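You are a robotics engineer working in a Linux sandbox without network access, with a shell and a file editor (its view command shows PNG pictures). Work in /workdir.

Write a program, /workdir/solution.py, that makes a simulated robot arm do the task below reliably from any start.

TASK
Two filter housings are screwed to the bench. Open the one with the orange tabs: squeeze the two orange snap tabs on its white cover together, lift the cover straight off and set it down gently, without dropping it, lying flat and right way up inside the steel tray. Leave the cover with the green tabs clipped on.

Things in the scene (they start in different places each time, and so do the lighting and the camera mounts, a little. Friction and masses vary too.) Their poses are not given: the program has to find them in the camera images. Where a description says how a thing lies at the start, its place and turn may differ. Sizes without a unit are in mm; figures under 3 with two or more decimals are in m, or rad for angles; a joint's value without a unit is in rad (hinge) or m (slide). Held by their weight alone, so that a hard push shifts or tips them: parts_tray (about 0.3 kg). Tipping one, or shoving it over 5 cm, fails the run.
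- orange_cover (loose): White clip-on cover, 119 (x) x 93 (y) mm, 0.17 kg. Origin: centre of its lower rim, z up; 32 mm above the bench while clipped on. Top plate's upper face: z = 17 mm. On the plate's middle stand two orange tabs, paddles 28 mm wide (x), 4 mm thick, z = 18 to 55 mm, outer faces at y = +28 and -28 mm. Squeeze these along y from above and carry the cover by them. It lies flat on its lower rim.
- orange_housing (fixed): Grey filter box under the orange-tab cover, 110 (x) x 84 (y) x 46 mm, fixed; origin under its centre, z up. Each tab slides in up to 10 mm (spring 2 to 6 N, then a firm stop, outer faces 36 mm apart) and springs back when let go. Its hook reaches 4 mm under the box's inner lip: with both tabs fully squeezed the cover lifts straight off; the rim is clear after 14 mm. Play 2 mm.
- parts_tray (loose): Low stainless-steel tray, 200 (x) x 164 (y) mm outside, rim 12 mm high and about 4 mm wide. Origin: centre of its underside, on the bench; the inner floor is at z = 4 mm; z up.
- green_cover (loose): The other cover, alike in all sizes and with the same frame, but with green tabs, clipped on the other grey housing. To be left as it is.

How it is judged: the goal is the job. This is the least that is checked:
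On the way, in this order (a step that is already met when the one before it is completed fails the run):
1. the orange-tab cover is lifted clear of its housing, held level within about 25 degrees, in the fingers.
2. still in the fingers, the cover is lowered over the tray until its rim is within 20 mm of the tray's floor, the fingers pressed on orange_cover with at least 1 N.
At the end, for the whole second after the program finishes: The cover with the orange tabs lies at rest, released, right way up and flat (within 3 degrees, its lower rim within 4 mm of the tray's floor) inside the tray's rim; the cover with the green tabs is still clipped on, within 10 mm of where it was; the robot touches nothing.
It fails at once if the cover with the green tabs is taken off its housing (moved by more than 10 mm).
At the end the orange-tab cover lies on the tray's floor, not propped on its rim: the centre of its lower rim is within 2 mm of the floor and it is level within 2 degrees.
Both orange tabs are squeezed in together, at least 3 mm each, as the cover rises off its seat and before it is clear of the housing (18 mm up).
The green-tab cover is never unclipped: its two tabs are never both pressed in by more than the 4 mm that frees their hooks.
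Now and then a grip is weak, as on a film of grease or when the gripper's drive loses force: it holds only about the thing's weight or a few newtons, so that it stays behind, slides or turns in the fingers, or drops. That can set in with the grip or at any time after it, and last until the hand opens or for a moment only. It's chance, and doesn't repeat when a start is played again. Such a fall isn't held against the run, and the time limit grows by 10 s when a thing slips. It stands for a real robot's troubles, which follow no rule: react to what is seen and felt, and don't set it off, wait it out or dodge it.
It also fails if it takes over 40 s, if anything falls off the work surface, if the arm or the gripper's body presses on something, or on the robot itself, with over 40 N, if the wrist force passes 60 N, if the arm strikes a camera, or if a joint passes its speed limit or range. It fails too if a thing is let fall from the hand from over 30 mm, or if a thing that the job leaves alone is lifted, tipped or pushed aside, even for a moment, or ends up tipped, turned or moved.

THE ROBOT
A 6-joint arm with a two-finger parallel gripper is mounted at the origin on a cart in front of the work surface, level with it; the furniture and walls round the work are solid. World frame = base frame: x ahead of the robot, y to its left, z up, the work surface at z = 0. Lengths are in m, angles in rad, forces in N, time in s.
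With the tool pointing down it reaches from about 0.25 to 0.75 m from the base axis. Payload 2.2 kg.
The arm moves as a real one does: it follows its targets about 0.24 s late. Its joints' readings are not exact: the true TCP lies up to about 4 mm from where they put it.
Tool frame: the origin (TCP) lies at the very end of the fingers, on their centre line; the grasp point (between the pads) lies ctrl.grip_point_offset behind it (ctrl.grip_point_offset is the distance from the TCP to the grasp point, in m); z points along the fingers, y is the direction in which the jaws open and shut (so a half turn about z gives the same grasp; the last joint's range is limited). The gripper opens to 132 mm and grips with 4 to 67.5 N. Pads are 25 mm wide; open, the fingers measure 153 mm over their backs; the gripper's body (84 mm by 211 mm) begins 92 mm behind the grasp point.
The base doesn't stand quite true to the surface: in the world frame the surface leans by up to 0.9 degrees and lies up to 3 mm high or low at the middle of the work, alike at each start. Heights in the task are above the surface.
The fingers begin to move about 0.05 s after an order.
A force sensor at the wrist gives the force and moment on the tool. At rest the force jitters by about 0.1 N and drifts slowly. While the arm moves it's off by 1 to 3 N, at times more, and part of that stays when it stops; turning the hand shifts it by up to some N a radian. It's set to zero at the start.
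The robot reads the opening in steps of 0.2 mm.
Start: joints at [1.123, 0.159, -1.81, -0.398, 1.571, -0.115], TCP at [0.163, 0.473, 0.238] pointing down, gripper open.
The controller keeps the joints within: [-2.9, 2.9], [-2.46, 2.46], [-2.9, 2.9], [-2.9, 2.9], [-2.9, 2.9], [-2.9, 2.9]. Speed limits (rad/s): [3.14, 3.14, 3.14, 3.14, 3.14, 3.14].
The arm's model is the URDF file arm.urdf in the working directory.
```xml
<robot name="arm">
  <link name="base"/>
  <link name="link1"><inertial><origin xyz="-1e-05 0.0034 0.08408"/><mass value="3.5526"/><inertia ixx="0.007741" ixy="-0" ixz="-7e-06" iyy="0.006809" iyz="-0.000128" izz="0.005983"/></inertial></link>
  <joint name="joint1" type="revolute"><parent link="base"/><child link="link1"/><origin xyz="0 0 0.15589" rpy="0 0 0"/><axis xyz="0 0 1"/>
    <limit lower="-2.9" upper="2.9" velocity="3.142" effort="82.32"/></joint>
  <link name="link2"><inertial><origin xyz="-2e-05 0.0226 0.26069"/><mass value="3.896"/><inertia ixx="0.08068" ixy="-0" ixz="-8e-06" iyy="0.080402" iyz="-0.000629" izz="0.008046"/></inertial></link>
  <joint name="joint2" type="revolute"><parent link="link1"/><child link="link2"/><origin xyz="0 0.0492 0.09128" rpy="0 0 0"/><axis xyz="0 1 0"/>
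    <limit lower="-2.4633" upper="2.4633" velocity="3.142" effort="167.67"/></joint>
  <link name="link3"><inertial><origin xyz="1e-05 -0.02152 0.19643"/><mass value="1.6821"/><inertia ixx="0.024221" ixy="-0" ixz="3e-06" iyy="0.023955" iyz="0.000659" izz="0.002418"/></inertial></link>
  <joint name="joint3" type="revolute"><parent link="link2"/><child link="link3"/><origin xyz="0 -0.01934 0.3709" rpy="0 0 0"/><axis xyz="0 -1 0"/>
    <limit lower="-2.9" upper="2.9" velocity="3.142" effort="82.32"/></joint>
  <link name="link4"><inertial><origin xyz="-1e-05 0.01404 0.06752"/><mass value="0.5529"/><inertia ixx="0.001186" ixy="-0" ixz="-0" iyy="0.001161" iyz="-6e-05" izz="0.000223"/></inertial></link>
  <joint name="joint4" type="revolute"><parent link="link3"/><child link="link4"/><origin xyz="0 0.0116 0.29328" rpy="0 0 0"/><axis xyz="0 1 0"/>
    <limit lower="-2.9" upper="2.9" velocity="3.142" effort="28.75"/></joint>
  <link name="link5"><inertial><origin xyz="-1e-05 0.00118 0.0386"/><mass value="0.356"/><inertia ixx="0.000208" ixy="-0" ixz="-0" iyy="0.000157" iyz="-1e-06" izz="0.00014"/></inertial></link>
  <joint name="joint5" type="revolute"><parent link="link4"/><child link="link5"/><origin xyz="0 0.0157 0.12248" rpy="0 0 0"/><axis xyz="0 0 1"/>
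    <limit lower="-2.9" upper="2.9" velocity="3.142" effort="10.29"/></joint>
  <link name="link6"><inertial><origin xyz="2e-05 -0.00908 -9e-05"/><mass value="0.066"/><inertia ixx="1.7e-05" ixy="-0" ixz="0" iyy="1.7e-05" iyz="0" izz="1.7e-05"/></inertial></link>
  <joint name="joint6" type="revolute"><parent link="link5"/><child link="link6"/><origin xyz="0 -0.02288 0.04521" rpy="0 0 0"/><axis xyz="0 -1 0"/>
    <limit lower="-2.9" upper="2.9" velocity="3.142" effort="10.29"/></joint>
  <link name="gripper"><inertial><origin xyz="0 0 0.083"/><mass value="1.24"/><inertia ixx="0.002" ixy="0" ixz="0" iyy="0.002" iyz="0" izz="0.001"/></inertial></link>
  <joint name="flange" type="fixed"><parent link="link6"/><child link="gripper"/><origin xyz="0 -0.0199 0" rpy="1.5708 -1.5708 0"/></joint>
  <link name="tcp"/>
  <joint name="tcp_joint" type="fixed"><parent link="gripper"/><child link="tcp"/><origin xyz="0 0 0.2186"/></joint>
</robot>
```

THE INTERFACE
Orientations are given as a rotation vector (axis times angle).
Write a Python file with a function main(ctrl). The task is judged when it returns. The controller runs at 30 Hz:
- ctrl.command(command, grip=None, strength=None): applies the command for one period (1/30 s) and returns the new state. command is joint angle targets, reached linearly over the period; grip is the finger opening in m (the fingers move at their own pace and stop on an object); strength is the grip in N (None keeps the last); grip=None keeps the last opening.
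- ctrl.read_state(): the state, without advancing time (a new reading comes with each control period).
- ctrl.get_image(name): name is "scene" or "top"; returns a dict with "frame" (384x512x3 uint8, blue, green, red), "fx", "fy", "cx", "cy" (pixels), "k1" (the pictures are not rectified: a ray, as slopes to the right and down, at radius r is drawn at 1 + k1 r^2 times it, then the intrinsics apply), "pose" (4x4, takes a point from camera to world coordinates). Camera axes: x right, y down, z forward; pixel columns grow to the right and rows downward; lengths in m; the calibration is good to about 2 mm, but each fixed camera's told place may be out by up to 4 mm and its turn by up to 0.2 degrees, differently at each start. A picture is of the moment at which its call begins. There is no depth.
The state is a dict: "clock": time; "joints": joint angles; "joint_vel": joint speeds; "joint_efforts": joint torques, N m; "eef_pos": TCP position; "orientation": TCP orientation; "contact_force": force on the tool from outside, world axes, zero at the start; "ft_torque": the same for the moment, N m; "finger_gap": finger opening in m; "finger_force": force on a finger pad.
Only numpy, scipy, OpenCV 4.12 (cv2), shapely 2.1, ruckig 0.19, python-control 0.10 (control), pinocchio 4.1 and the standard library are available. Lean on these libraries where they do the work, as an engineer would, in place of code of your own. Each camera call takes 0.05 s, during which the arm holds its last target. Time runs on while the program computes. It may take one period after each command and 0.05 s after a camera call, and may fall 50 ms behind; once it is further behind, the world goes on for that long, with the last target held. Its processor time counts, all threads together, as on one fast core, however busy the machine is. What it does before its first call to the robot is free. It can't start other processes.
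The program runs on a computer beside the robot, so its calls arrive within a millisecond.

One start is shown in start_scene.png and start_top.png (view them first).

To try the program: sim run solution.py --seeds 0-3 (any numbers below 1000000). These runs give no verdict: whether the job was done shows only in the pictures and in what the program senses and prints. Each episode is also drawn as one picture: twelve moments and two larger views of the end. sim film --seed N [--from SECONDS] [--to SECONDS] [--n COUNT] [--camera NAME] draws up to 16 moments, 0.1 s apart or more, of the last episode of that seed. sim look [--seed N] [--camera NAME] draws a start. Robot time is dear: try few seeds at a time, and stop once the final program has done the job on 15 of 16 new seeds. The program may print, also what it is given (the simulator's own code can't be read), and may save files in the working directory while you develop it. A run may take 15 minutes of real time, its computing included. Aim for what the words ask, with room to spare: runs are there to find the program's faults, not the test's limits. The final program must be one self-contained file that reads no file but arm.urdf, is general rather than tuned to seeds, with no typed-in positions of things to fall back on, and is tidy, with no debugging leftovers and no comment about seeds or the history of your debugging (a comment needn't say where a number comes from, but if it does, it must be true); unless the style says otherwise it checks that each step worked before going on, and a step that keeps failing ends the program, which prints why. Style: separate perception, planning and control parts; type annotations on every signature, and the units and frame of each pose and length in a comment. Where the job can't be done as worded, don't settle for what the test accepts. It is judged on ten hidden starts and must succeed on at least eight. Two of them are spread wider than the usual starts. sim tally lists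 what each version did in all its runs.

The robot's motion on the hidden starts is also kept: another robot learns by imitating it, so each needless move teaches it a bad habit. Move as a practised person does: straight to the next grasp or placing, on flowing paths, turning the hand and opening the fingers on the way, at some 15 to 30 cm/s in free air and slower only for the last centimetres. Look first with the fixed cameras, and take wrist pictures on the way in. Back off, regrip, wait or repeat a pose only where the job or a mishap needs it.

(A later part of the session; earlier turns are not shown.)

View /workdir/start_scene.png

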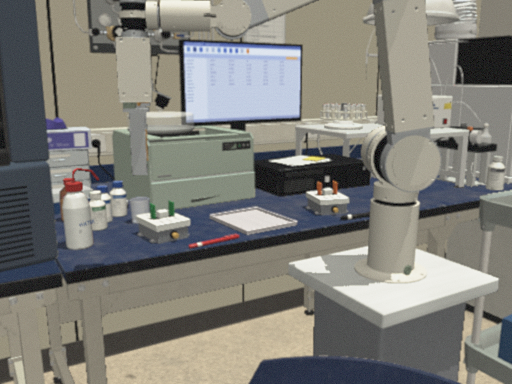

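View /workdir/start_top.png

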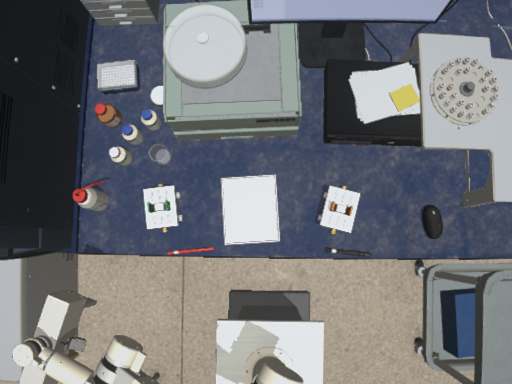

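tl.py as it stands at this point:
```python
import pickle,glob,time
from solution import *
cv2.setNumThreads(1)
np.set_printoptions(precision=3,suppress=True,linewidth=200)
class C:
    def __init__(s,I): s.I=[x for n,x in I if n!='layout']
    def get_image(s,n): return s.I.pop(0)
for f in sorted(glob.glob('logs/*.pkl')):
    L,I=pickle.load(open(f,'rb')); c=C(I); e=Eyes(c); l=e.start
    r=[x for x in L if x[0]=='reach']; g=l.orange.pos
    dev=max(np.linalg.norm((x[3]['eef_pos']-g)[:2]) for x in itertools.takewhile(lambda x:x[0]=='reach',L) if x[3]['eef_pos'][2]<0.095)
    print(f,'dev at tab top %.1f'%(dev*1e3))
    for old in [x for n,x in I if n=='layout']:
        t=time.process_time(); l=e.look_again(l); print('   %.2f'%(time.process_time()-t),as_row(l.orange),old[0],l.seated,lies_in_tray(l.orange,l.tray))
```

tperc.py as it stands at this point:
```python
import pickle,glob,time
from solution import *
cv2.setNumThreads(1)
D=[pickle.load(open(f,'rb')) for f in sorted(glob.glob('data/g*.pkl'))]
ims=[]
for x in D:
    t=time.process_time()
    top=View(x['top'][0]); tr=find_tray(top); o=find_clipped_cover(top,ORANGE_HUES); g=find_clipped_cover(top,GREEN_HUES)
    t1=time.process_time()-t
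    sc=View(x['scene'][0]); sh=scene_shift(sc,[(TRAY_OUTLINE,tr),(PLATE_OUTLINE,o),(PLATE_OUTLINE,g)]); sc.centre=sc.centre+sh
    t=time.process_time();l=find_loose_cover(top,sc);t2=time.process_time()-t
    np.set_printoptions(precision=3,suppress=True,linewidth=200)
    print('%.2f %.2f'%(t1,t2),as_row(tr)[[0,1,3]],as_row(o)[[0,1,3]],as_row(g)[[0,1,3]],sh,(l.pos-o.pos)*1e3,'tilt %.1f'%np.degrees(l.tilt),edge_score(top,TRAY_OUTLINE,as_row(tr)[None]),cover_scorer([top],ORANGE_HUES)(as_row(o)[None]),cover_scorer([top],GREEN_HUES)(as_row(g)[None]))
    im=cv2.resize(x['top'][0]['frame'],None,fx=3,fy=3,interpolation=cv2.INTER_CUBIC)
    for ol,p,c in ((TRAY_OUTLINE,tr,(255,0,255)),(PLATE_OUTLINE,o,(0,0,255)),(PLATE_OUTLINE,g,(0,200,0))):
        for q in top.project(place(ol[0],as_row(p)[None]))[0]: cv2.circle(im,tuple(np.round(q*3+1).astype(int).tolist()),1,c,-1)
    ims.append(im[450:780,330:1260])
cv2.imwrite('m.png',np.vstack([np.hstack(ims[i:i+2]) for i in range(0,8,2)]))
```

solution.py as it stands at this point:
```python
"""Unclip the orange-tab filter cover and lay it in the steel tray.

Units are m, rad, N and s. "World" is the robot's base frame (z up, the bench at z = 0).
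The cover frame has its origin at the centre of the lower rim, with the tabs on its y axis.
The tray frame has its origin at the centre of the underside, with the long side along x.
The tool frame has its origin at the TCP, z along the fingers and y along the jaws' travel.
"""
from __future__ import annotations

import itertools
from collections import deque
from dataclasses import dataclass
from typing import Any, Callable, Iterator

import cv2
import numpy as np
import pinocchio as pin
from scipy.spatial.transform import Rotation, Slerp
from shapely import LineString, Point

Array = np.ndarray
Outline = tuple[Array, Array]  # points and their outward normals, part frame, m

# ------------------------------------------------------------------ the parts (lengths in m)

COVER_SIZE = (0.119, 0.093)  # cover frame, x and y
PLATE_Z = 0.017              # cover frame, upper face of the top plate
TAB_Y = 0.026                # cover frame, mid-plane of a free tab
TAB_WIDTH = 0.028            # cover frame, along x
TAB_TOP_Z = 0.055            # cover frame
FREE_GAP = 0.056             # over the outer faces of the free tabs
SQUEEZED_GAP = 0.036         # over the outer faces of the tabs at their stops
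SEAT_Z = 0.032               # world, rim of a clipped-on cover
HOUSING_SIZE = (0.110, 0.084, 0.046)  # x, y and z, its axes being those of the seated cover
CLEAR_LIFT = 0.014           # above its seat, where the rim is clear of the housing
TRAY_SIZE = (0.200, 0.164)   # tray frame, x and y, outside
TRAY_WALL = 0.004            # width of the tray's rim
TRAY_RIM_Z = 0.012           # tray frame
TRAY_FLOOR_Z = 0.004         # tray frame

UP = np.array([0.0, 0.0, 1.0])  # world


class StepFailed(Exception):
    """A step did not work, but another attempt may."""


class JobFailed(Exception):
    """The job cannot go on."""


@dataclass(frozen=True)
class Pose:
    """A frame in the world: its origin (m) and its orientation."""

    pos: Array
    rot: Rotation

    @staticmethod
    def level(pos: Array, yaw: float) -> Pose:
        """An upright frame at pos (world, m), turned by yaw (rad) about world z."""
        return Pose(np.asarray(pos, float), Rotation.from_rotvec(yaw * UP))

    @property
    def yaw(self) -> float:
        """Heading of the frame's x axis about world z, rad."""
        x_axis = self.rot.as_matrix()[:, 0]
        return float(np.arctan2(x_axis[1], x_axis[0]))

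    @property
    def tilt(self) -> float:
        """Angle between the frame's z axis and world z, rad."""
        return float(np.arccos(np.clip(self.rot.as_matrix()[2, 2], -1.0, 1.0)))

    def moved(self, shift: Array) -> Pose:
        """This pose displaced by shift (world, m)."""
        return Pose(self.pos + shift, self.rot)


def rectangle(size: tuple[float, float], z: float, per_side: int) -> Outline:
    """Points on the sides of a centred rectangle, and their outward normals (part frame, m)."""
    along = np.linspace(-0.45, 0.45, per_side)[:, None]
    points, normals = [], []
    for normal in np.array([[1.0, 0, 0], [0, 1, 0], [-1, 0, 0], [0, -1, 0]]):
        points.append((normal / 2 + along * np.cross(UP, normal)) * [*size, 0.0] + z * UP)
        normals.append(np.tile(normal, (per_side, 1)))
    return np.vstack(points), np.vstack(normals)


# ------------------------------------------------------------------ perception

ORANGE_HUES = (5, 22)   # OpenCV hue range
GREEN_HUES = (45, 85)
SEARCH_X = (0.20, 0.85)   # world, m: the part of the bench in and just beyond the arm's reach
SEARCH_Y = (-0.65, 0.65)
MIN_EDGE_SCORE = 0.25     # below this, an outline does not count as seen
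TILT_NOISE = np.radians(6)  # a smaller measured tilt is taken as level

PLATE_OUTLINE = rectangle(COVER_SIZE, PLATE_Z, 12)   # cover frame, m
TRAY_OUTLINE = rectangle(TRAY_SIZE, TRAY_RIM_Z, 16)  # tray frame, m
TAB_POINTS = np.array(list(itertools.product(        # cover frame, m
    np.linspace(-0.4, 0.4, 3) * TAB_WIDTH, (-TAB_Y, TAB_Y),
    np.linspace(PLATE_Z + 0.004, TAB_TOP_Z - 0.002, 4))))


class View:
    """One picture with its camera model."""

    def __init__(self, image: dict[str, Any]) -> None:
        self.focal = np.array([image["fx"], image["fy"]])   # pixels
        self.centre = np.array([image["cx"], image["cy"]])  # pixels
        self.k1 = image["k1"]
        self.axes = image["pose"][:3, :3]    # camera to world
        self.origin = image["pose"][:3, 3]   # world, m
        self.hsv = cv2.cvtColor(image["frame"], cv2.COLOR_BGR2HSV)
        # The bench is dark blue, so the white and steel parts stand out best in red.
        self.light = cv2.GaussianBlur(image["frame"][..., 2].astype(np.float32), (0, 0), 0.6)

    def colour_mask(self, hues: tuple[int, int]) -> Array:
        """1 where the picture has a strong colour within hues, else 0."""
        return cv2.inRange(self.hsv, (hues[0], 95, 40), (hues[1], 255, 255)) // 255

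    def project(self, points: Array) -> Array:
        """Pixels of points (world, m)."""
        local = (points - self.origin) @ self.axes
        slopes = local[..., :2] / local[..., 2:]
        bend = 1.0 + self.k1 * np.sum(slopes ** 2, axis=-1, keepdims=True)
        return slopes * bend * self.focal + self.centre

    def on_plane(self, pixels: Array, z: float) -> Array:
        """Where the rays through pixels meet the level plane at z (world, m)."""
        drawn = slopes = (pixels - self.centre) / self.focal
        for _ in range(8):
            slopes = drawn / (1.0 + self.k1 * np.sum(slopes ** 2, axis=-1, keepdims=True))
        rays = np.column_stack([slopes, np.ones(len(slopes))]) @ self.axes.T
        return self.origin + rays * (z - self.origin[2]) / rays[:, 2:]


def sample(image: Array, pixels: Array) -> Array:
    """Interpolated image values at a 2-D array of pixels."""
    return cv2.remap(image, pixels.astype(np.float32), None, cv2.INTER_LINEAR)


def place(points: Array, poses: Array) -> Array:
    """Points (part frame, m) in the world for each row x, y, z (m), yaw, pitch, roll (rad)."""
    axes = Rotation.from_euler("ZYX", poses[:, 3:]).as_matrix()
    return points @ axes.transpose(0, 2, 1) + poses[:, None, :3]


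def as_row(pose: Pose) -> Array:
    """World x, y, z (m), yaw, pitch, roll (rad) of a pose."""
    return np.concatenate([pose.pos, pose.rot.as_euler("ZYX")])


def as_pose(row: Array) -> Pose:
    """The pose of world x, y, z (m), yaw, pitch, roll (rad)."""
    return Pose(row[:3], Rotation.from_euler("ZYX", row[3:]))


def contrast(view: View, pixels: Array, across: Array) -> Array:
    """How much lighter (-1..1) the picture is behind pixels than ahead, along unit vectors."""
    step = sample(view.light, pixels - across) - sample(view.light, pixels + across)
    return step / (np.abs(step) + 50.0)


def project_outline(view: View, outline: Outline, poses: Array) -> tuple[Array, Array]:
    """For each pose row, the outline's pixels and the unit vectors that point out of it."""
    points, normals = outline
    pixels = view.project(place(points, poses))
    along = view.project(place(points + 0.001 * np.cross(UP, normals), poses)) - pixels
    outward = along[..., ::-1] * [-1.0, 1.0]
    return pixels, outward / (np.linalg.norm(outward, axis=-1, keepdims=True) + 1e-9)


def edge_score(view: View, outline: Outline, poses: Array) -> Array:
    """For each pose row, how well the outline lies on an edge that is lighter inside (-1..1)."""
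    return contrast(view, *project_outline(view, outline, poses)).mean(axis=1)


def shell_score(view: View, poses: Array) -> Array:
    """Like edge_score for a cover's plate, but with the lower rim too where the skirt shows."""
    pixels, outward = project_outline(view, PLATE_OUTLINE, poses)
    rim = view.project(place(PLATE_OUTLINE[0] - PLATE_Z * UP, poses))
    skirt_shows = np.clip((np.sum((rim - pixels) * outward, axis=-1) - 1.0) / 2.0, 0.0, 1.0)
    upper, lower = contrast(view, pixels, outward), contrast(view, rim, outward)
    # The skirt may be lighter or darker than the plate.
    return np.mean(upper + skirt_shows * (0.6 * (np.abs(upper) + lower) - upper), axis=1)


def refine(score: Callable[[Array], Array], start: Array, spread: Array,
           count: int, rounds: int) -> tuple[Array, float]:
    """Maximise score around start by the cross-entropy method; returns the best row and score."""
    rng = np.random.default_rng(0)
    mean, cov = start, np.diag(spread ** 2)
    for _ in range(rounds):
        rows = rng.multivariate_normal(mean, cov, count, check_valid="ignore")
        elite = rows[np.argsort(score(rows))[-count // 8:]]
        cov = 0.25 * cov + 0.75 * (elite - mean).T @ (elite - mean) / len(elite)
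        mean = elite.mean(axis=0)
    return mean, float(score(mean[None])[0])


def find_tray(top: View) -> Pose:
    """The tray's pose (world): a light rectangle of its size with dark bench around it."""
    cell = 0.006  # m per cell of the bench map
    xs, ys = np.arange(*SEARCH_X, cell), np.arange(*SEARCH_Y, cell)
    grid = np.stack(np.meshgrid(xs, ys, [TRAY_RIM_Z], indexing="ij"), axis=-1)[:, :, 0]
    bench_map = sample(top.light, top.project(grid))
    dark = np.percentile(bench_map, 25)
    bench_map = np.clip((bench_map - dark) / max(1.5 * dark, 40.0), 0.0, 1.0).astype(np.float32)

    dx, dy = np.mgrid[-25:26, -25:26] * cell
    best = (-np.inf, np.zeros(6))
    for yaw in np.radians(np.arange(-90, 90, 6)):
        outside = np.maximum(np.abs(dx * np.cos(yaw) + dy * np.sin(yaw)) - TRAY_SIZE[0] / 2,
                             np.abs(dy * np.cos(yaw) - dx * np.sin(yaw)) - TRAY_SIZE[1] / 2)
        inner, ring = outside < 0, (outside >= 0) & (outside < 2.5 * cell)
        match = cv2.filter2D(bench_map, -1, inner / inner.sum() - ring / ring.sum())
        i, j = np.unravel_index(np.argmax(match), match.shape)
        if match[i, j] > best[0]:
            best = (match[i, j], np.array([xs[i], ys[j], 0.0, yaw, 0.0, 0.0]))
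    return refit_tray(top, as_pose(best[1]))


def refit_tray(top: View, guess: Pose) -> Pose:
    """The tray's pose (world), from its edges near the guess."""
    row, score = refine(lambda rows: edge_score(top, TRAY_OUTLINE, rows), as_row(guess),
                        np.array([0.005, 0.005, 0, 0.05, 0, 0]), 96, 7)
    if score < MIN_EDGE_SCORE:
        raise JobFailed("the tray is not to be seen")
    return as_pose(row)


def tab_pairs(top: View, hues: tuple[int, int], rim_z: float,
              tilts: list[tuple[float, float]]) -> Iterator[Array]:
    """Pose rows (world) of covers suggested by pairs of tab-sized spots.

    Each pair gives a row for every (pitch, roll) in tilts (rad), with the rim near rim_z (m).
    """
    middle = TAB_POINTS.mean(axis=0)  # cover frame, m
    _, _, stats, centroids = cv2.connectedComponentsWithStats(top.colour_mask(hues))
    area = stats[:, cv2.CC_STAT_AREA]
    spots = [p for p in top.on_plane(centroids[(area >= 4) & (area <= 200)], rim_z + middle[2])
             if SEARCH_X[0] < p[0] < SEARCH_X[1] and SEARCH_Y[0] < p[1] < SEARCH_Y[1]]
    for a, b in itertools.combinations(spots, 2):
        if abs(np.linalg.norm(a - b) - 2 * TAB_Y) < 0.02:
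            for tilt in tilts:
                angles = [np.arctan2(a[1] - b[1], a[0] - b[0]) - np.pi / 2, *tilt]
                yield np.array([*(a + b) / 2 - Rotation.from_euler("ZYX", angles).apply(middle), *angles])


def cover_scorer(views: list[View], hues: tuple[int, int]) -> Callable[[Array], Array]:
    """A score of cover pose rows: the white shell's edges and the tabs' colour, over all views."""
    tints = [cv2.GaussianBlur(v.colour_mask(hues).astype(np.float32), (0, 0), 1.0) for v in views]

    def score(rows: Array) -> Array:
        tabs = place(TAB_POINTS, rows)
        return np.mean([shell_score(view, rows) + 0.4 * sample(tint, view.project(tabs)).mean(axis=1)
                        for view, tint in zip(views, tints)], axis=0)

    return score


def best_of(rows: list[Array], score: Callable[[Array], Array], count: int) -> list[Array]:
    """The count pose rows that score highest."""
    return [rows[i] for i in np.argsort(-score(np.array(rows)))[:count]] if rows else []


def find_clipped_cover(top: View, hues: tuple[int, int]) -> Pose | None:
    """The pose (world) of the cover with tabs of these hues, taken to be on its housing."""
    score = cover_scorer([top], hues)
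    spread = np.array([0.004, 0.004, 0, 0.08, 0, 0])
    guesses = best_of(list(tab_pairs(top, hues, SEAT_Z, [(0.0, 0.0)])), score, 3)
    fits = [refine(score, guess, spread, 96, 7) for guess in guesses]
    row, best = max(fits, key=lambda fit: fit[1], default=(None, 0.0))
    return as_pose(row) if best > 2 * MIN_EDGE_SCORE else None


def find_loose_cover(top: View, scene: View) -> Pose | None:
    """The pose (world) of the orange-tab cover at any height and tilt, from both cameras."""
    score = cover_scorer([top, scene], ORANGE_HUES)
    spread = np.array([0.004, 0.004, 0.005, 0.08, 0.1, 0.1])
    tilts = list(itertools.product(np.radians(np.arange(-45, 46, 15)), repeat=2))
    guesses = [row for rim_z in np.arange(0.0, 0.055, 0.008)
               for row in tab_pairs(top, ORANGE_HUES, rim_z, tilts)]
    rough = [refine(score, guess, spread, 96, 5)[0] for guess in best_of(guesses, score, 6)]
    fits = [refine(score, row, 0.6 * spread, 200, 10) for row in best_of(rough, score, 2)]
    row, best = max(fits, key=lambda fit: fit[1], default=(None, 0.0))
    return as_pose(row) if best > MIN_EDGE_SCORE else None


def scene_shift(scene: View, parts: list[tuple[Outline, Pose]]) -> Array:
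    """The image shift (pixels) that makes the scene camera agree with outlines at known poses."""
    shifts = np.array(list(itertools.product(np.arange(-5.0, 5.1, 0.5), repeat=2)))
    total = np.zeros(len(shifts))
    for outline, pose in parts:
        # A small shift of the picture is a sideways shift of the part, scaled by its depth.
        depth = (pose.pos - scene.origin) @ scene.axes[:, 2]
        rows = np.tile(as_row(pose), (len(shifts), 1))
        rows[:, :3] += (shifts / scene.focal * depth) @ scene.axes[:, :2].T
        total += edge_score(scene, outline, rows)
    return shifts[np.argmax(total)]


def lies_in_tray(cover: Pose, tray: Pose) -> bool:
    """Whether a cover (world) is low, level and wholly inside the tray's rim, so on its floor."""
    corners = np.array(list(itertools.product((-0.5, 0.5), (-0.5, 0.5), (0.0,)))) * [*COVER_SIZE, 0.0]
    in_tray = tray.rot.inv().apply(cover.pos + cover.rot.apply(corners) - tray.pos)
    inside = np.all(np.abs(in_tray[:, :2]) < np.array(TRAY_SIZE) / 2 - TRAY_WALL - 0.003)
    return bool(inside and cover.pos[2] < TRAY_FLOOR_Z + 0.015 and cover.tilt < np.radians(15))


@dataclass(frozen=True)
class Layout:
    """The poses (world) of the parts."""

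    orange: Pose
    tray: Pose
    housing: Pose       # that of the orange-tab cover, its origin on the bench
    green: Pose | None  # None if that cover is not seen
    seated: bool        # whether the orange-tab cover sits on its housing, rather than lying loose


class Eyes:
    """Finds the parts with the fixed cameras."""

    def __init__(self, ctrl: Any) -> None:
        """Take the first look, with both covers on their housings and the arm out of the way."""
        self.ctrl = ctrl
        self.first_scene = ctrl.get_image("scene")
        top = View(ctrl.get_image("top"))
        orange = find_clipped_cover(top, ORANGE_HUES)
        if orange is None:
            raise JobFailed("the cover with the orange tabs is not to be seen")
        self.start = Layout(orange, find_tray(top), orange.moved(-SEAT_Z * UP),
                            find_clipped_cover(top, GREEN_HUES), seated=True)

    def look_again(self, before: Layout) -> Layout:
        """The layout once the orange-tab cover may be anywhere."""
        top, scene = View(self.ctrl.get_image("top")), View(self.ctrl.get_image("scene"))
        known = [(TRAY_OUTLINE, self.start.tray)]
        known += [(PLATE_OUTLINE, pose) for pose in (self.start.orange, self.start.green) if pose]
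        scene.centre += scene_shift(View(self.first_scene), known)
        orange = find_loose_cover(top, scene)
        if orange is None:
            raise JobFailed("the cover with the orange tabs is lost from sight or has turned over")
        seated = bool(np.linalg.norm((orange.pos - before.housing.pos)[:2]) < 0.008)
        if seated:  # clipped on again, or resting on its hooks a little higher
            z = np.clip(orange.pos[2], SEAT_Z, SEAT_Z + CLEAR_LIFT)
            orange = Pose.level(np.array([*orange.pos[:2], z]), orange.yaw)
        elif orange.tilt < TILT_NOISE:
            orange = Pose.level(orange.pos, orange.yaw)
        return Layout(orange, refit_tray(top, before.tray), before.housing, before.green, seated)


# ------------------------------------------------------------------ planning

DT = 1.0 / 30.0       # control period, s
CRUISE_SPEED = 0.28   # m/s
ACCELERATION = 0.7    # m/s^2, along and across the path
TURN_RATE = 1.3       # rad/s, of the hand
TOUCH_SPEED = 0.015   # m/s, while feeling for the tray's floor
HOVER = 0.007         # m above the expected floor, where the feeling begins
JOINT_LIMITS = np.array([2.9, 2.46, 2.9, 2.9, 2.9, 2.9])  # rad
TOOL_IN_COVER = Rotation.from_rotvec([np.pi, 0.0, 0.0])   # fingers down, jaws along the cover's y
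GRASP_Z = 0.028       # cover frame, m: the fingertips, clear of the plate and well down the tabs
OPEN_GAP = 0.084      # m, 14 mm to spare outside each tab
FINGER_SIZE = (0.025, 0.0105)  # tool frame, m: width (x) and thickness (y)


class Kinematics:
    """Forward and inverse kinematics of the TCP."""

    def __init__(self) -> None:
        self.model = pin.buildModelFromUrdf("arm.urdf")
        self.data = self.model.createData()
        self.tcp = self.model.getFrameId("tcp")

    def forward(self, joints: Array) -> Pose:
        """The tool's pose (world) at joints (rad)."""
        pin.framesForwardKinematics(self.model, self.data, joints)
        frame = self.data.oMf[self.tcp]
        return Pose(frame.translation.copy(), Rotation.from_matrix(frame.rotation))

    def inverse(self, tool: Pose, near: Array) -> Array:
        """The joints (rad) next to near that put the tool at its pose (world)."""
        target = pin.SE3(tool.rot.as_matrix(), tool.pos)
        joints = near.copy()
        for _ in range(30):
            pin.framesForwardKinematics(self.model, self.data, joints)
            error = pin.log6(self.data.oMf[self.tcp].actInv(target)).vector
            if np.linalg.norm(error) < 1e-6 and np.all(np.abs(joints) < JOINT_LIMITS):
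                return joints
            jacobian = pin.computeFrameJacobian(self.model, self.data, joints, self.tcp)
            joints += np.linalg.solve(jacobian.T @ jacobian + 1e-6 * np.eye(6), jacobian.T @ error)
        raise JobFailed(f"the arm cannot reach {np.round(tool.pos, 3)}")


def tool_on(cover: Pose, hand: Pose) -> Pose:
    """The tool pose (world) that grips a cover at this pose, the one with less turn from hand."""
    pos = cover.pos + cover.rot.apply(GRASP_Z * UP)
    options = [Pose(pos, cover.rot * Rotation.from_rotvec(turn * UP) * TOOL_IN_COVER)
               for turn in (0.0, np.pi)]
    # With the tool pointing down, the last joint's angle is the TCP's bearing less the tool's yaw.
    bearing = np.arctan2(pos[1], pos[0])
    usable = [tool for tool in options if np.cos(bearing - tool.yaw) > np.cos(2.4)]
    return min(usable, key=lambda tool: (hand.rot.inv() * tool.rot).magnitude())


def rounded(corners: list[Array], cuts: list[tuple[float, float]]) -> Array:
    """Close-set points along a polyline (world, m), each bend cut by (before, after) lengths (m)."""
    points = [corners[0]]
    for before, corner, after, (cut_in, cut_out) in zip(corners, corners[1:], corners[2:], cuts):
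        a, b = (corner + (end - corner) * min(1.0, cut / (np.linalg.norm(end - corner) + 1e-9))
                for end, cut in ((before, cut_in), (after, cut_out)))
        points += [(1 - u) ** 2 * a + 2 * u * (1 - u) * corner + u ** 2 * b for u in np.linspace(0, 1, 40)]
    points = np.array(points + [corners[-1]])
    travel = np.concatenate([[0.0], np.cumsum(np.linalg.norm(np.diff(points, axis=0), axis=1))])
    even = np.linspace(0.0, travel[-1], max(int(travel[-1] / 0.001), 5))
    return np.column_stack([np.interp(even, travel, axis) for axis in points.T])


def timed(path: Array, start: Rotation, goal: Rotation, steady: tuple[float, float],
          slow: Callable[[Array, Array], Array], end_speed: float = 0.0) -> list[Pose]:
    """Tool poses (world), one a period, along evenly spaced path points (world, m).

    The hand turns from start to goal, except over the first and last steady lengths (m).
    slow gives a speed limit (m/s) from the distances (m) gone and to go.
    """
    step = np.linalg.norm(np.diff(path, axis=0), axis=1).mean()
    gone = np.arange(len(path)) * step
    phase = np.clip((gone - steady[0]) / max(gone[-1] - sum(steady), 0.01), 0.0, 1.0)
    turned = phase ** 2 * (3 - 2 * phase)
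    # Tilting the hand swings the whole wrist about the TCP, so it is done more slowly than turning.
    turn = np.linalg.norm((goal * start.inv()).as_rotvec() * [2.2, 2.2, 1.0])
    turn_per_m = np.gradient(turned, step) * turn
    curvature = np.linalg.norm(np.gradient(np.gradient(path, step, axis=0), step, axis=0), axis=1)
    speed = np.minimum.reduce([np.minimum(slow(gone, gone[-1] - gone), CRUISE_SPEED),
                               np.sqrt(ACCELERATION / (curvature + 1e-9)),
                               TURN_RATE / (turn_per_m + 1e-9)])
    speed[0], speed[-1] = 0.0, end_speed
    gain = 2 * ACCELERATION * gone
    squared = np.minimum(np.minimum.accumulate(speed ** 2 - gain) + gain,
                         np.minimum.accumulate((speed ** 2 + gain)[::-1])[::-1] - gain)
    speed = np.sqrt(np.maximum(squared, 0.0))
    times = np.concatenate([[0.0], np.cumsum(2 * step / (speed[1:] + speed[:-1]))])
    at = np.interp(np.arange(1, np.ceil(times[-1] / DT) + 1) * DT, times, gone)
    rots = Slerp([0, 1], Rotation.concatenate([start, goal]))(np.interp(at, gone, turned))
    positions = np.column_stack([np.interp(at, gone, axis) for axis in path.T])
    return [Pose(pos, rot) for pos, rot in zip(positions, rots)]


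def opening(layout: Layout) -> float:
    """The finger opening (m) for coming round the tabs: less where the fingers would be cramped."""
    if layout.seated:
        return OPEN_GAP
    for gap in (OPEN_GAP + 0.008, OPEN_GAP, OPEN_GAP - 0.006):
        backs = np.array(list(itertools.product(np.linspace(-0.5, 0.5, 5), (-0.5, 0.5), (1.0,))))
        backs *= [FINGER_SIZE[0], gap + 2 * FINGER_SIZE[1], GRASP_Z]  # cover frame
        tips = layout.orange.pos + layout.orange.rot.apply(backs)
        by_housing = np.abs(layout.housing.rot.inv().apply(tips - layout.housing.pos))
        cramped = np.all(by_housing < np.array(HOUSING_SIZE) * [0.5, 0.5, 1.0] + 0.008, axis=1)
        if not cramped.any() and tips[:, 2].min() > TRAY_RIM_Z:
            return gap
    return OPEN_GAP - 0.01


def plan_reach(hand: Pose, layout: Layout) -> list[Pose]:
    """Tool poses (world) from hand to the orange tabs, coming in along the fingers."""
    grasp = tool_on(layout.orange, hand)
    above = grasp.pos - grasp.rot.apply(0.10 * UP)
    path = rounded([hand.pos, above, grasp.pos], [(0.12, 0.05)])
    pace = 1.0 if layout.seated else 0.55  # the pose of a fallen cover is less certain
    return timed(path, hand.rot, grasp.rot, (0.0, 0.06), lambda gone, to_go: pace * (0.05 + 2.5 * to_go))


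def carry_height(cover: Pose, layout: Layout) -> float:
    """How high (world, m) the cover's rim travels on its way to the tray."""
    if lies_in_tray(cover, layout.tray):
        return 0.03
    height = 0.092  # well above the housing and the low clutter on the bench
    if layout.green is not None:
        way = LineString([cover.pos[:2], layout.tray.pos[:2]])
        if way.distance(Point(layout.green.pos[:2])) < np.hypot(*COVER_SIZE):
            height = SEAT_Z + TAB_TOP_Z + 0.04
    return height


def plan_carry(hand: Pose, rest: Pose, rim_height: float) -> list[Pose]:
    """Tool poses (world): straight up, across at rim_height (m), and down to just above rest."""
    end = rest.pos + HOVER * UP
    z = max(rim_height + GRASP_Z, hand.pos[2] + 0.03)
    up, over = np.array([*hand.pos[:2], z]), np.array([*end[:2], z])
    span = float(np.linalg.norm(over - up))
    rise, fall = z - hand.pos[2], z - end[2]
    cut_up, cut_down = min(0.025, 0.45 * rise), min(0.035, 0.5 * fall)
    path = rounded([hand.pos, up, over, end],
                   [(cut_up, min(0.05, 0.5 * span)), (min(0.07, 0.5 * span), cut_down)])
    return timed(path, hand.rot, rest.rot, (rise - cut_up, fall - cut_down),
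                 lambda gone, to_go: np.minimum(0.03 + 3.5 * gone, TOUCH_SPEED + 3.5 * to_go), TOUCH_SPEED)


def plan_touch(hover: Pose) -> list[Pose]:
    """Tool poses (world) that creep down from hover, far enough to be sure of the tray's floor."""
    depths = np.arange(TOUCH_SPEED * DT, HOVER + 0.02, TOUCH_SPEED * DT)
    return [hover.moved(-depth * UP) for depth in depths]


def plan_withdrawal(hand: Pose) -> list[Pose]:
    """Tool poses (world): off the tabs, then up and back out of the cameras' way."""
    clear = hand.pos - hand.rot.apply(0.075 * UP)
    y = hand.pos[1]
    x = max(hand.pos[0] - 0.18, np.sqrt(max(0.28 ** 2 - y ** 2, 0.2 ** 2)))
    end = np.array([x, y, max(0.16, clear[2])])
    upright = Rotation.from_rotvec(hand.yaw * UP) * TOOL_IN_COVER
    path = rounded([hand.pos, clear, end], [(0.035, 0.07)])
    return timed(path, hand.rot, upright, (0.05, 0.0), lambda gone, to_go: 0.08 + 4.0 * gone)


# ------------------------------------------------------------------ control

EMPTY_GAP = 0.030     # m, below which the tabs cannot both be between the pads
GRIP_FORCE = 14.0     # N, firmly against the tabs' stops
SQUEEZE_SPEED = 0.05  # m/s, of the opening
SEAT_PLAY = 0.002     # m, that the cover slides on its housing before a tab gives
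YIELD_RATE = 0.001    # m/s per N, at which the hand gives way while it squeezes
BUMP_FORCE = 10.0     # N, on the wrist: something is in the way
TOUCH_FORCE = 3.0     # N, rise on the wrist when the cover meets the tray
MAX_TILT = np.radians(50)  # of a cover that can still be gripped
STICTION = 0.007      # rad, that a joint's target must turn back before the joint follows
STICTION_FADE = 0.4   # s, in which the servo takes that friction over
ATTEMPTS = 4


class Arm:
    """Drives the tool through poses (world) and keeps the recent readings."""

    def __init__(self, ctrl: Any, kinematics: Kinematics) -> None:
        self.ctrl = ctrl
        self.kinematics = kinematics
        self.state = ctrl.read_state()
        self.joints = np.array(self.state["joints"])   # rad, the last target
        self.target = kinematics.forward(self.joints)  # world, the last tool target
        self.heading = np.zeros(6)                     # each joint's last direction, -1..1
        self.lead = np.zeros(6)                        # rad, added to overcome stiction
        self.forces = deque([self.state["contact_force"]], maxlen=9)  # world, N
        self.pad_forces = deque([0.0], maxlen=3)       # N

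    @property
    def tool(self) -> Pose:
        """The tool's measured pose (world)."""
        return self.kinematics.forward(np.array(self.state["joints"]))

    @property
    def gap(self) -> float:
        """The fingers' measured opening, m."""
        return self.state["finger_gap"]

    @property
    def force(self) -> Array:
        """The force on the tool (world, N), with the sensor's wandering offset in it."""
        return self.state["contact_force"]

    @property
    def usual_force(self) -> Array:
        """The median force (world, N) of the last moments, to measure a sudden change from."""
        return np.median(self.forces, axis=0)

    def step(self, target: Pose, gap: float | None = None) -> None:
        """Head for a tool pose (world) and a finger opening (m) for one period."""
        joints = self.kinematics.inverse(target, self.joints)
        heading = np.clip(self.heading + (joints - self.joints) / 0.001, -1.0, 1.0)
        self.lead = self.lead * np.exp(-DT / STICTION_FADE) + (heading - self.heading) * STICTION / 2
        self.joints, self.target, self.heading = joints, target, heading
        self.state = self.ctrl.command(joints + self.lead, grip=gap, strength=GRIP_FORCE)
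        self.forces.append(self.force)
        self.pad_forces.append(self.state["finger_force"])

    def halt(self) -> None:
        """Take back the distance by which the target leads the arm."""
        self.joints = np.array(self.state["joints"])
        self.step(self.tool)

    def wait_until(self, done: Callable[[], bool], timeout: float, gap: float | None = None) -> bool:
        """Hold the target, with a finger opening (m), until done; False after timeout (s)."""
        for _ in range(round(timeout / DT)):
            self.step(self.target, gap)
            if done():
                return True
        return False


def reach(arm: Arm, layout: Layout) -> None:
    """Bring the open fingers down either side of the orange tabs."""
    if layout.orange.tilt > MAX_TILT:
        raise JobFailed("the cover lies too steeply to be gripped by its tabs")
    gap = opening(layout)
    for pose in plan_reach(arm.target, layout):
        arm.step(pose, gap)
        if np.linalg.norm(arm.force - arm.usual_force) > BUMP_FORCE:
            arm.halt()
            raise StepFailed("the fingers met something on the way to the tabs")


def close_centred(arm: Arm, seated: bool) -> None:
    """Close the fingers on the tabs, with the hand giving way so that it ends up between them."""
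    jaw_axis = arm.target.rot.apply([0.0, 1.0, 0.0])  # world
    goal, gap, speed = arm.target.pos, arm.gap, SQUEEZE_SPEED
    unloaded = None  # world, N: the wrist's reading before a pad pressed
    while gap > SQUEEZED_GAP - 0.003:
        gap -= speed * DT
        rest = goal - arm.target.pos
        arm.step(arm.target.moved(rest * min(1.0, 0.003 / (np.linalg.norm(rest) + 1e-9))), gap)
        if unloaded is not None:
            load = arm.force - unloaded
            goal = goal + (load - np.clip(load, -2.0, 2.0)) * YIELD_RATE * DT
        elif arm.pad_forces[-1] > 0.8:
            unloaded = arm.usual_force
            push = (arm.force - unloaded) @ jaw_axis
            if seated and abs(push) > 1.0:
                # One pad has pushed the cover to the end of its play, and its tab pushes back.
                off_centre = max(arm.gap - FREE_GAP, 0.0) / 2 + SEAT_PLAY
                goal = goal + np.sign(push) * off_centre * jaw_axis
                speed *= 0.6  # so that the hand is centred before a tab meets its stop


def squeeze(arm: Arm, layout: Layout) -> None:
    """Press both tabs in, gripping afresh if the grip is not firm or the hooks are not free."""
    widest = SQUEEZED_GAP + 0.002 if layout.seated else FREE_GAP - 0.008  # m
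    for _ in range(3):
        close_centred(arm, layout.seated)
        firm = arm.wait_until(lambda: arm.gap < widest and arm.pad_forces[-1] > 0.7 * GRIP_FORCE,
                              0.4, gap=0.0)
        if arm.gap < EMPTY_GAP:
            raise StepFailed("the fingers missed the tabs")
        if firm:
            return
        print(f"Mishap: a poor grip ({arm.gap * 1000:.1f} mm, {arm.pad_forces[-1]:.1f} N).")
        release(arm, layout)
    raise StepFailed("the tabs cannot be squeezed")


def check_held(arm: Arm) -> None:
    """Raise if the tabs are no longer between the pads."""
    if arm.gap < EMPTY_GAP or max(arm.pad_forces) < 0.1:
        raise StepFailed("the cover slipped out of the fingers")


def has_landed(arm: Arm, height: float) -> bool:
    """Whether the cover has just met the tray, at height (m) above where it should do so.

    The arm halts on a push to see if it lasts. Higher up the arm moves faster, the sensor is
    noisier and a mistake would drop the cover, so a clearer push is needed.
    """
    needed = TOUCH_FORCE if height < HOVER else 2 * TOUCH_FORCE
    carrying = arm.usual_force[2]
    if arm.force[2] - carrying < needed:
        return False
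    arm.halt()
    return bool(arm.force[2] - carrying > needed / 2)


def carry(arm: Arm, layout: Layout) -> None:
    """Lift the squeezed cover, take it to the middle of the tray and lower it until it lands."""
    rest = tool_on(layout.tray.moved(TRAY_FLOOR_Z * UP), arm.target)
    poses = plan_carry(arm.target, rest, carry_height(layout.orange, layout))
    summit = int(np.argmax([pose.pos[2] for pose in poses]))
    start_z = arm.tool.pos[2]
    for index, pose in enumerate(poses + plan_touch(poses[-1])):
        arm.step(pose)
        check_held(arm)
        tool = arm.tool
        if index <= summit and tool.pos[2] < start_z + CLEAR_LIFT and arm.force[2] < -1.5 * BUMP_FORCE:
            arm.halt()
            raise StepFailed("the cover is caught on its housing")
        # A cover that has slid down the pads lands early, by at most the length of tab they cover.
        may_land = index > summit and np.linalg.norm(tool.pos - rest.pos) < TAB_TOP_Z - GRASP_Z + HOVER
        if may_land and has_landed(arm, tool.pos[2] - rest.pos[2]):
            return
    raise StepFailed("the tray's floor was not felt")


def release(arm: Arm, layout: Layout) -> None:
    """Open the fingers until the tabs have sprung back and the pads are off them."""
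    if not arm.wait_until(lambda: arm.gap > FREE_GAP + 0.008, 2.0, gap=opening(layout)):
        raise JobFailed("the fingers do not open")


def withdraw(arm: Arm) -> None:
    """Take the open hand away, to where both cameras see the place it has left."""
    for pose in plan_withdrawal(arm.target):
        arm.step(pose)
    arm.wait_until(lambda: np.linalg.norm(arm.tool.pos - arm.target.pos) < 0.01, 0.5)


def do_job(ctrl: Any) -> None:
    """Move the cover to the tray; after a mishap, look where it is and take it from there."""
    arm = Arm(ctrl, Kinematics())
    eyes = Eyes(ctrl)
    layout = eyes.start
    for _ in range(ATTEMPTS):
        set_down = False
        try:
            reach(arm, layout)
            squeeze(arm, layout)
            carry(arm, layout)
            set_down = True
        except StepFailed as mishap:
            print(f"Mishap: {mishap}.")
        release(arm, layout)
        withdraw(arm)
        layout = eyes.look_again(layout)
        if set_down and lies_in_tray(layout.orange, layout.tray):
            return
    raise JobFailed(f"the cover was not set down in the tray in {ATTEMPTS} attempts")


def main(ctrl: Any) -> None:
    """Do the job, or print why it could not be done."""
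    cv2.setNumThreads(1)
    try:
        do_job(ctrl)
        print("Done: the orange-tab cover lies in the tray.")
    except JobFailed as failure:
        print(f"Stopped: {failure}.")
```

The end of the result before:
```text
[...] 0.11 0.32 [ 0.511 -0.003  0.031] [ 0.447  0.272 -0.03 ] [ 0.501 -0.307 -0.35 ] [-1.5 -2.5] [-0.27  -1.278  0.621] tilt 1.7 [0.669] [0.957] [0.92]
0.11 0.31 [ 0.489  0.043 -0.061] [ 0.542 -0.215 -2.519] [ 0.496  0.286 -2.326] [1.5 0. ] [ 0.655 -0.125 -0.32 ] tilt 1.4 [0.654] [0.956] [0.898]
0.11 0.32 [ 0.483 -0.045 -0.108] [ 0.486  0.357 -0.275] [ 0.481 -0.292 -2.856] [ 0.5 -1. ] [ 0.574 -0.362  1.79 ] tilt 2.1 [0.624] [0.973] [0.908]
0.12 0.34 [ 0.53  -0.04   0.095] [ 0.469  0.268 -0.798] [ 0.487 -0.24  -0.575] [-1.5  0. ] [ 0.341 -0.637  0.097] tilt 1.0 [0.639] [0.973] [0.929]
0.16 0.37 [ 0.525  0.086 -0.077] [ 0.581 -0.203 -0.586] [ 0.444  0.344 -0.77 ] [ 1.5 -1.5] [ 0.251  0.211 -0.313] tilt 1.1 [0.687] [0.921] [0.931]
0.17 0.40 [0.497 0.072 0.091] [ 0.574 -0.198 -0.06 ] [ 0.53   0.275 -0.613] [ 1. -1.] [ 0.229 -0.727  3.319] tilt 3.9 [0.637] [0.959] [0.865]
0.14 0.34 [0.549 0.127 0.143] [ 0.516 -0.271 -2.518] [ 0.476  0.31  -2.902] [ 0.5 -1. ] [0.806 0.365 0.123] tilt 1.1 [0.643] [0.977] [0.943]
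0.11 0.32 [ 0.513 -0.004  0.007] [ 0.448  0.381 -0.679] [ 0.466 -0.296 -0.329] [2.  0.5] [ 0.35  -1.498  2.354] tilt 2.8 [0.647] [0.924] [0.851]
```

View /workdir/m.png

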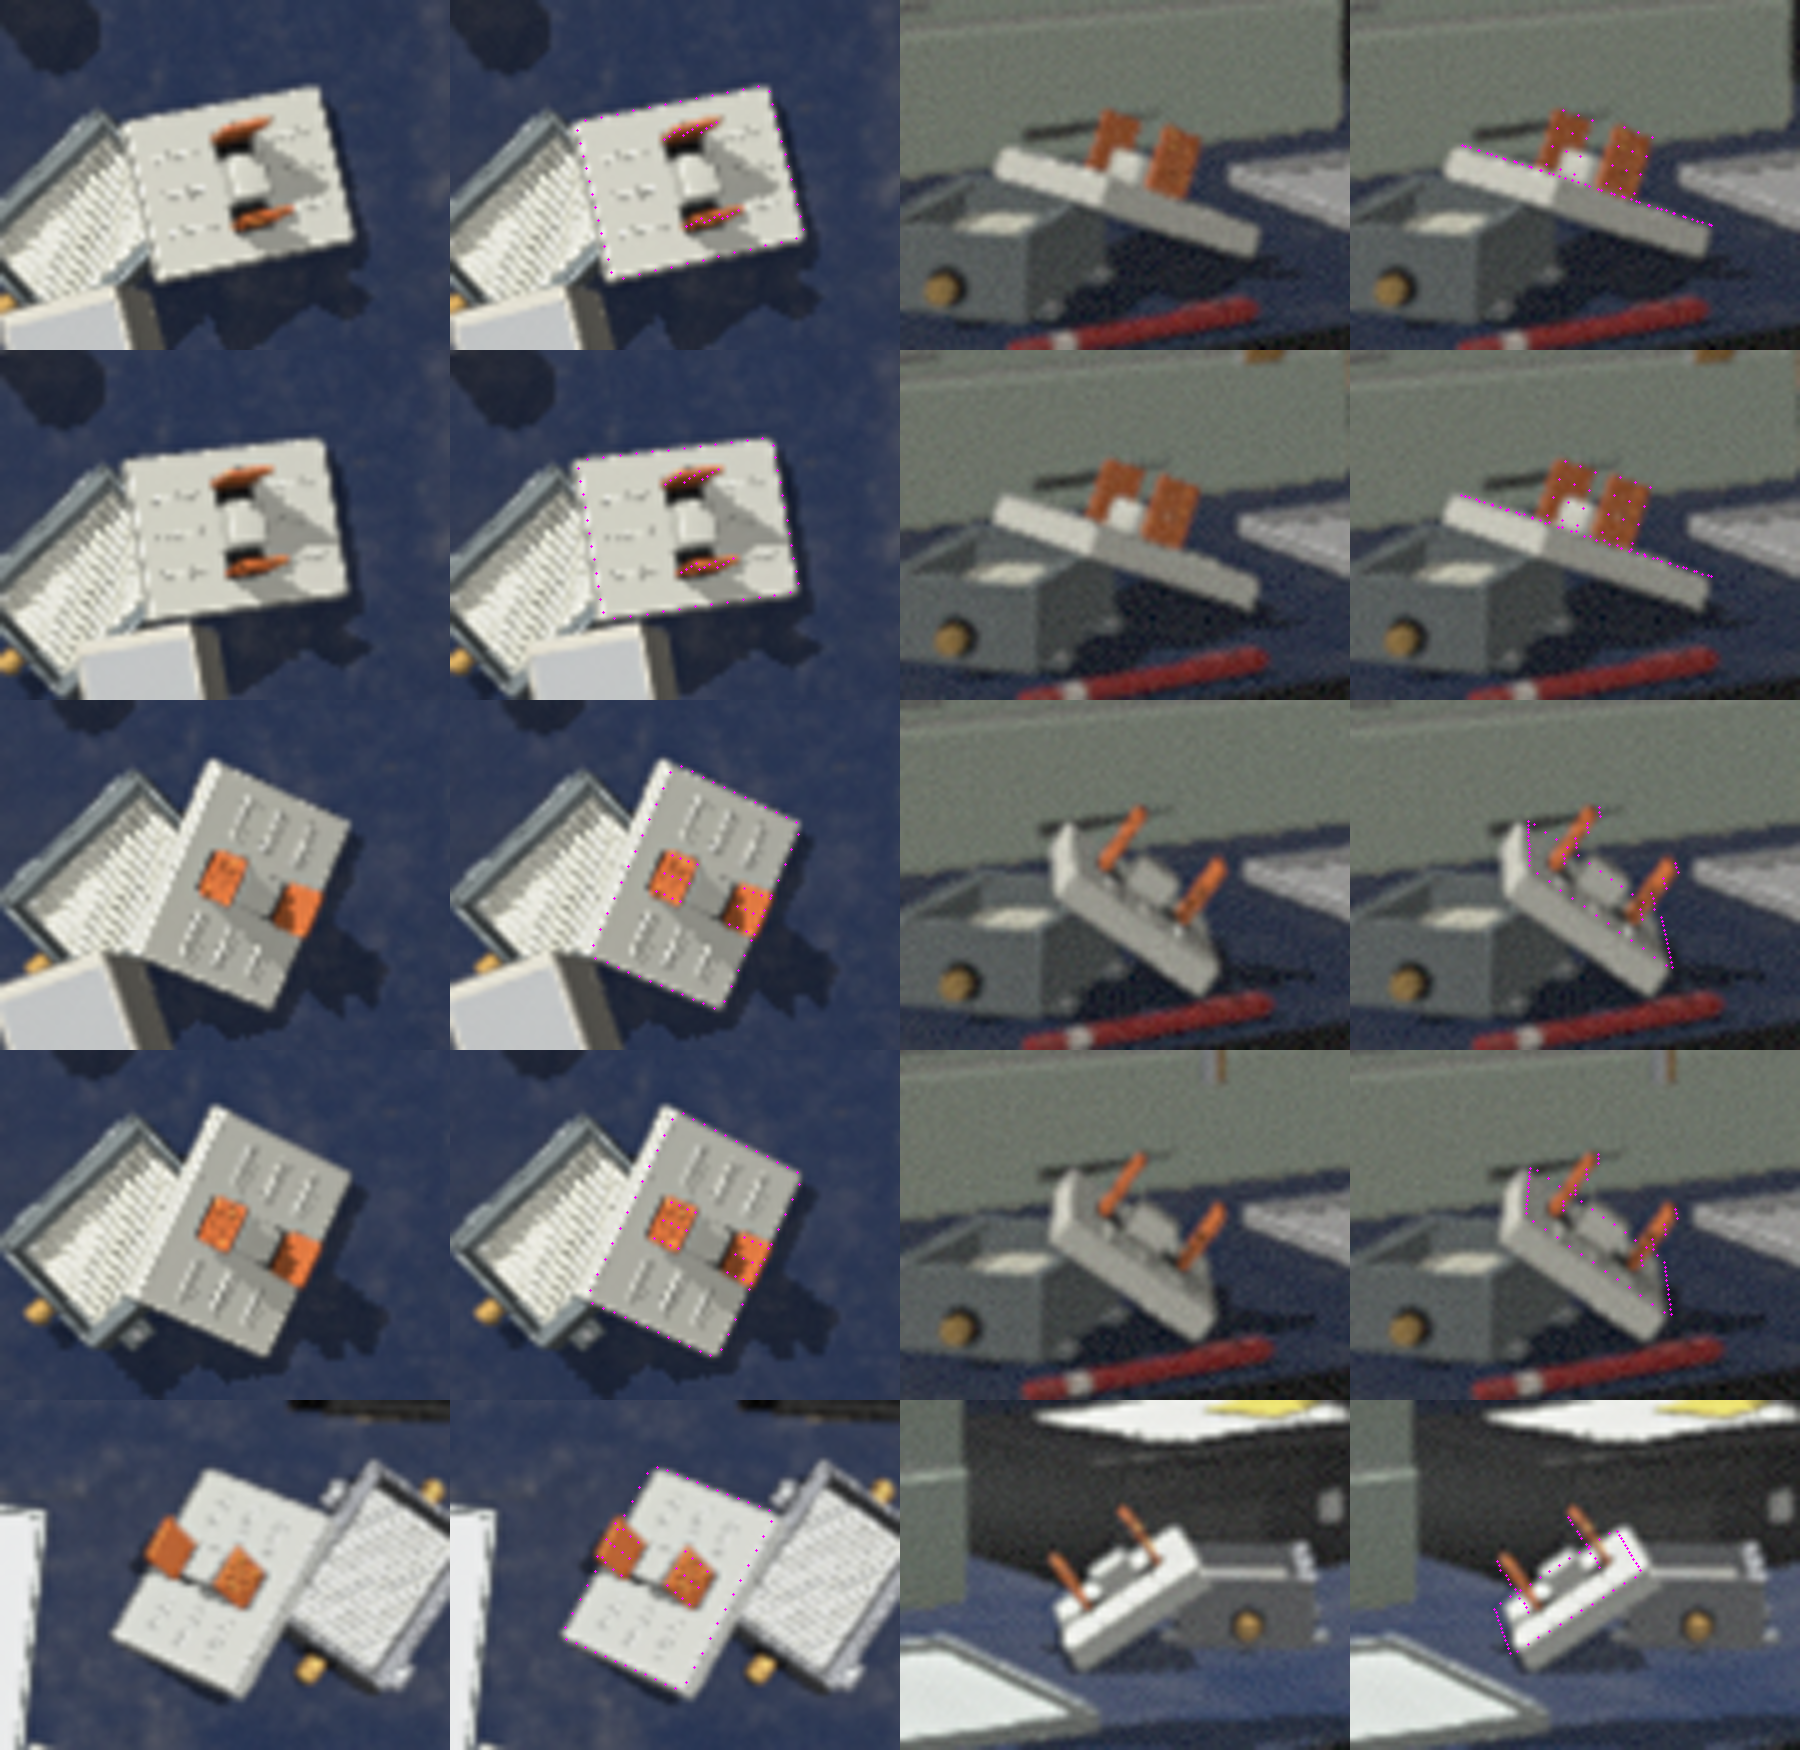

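```bash
cd /workdir; sed -i 's/0.6 \* (np.abs(upper) + lower) - upper/0.6 * (np.abs(upper) + np.abs(lower)) - upper/; s/# The skirt may be lighter or darker than the plate./# The skirt may be lighter or darker than the plate, and than what it stands on./' solution.py; python tl.py | grep -v dev;  python tperc.py | cut -c75-135
```

```text
   0.30 [0.459 0.035 0.006 0.048 0.    0.   ] [0.46  0.035 0.005 0.051 0.    0.   ] False True
   0.34 [ 0.485  0.358  0.043 -0.266  0.     0.   ] [ 0.486  0.359  0.043 -0.268  0.     0.   ] True False
   0.30 [ 0.486 -0.045  0.005 -0.109  0.     0.   ] [ 0.486 -0.044  0.005 -0.112  0.     0.   ] False True
   0.32 [ 0.574 -0.115  0.027 -0.472 -0.032 -0.569] [ 0.574 -0.115  0.027 -0.469 -0.035 -0.566] False False
   0.30 [ 0.532  0.089  0.004 -0.099  0.     0.   ] [ 0.532  0.089  0.004 -0.087  0.     0.   ] False True
   0.30 [0.459 0.035 0.006 0.049 0.    0.   ] [0.46  0.035 0.005 0.052 0.    0.   ] False True
   0.30 [ 0.548  0.133  0.006 -3.002  0.     0.   ] [ 0.548  0.133  0.006 -3.006  0.     0.   ] False True
   0.30 [ 0.551  0.015  0.006 -0.035  0.     0.   ] [ 0.551  0.014  0.004 -0.031  0.     0.   ] False True
   0.30 [ 0.495  0.18   0.025 -1.305  0.393  0.016] [ 0.5    0.18   0.018 -1.307  0.264  0.163] False False
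   0.30 [ 0.498  0.184  0.024 -1.37   0.407 -0.007] [ 0.503  0.183  0.017 -1.374  0.273  0.14 ] False False
   0.30 [ 0.5    0.185  0.024 -1.382  0.401 -0.015] [ 0.504  0.184  0.017 -1.378  0.26   0.123] False False
   0.31 [ 0.5    0.184  0.024 -1.377  0.407 -0.005] [ 0.505  0.183  0.017 -1.375  0.273  0.144] False False
   0.35 [ 0.542 -0.216  0.043 -2.512  0.     0.   ] [ 0.543 -0.217  0.042 -2.507  0.     0.   ] True False
   0.31 [ 0.491  0.046  0.006 -0.065  0.     0.   ] [ 0.491  0.045  0.004 -0.06   0.     0.   ] False True
   0.30 [ 0.553 -0.102  0.005 -0.012  0.     0.   ] [ 0.553 -0.103  0.003 -0.01   0.     0.   ] False False
   0.31 [ 0.498  0.074  0.006 -3.053  0.     0.   ] [ 0.498  0.073  0.005 -3.052  0.     0.   ] False True
   0.35 [ 0.446  0.27   0.044 -0.019  0.     0.   ] [ 0.447  0.27   0.043 -0.018  0.     0.   ] True False
   0.30 [ 0.515 -0.004  0.005 -3.137  0.     0.   ] [ 0.515 -0.004  0.004 -3.136  0.     0.   ] False True
   0.30 [ 0.472  0.199  0.028 -0.399  0.013  0.637] [ 0.475  0.2    0.021 -0.424 -0.155  0.517] False False
   0.31 [ 0.467  0.201  0.028 -0.449 -0.008  0.644] [ 0.454  0.174  0.021 -0.496 -0.048 -0.2  ] False False
   0.30 [ 0.47   0.199  0.028 -0.425  0.005  0.621] [ 0.474  0.201  0.021 -0.463 -0.137  0.515] False False
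   0.30 [ 0.468  0.2    0.028 -0.437  0.007  0.617] [ 0.472  0.201  0.021 -0.506 -0.11   0.527] False False
   0.46 [ 0.546 -0.272  0.003 -0.358  0.     0.   ] [ 0.545 -0.273  0.001 -0.353  0.     0.   ] False False
   0.32 [ 0.509  0.086  0.005 -3.108  0.     0.   ] [ 0.509  0.086  0.003 -3.096  0.     0.   ] False True
   0.31 [0.488 0.019 0.008 0.024 0.    0.   ] [0.488 0.018 0.008 0.024 0.    0.   ] False False
   0.31 [ 0.471 -0.021  0.006  0.091  0.     0.   ] [ 0.471 -0.022  0.005  0.097  0.     0.   ] False True
   0.31 [ 0.498 -0.112  0.008 -0.318  0.     0.   ] [ 0.498 -0.111  0.004 -0.306  0.     0.   ] False False
   0.30 [0.503 0.029 0.007 0.041 0.    0.   ] [0.503 0.029 0.004 0.04  0.    0.   ] False True
   0.33 [ 0.546  0.015  0.014 -0.034  0.     0.   ] [ 0.549  0.015  0.004 -0.026  0.     0.   ] False True
   0.33 [ 0.58  -0.093  0.003 -0.427  0.     0.   ] [ 0.58  -0.093  0.003 -0.427  0.     0.   ] False False
   0.33 [ 0.58  -0.093  0.004 -0.424  0.     0.   ] [ 0.58  -0.093  0.003 -0.426  0.     0.   ] False False
   0.31 [ 0.529  0.089  0.005 -0.114  0.     0.   ] [ 0.529  0.089  0.004 -0.107  0.     0.   ] False True
   0.30 [0.459 0.035 0.006 0.053 0.    0.   ] [0.459 0.035 0.005 0.054 0.    0.   ] False True
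746] [3. 1.] [ 0.041 -0.17   0.707] tilt 0.5 [0.648] [0.996] 
035] [0.5 0. ] [ 0.148 -0.539 -0.444] tilt 1.0 [0.6] [0.989] 
] [-2.  -1.5] [0.373 0.3   1.273] tilt 1.0 [0.653] [0.98] [0.
609] [0.  1.5] [ 0.606 -0.141  1.266] tilt 2.2 [0.639] [0.966
] [-1.5 -1. ] [0.967 0.02  2.838] tilt 4.1 [0.665] [0.941] [0
185] [-1. -1.] [ 0.932  0.108 -0.251] tilt 2.4 [0.668] [0.944
089] [-1.  -1.5] [ 0.381 -0.717  0.936] tilt 2.2 [0.618] [0.8
] [0.5 1. ] [ 0.123 -0.512  4.143] tilt 3.8 [0.614] [0.945] [
35 ] [-1.5 -2.5] [-0.275 -1.306  0.598] tilt 1.7 [0.669] [0.9
326] [1.5 0. ] [ 0.746 -0.138 -0.302] tilt 1.5 [0.654] [0.956
856] [ 0.5 -1. ] [ 0.537 -0.373  1.685] tilt 1.9 [0.624] [0.9
575] [-1.5  0. ] [ 0.341 -0.637  0.097] tilt 1.0 [0.639] [0.9
77 ] [ 1.5 -1.5] [ 0.206  0.244 -0.307] tilt 1.1 [0.687] [0.9
] [ 1. -1.] [ 0.249 -0.727  3.327] tilt 3.9 [0.637] [0.959] [
] [ 0.5 -1. ] [0.873 0.392 0.116] tilt 1.1 [0.643] [0.976] [0
329] [2.  0.5] [ 0.377 -1.496  2.362] tilt 2.8 [0.647] [0.924
```

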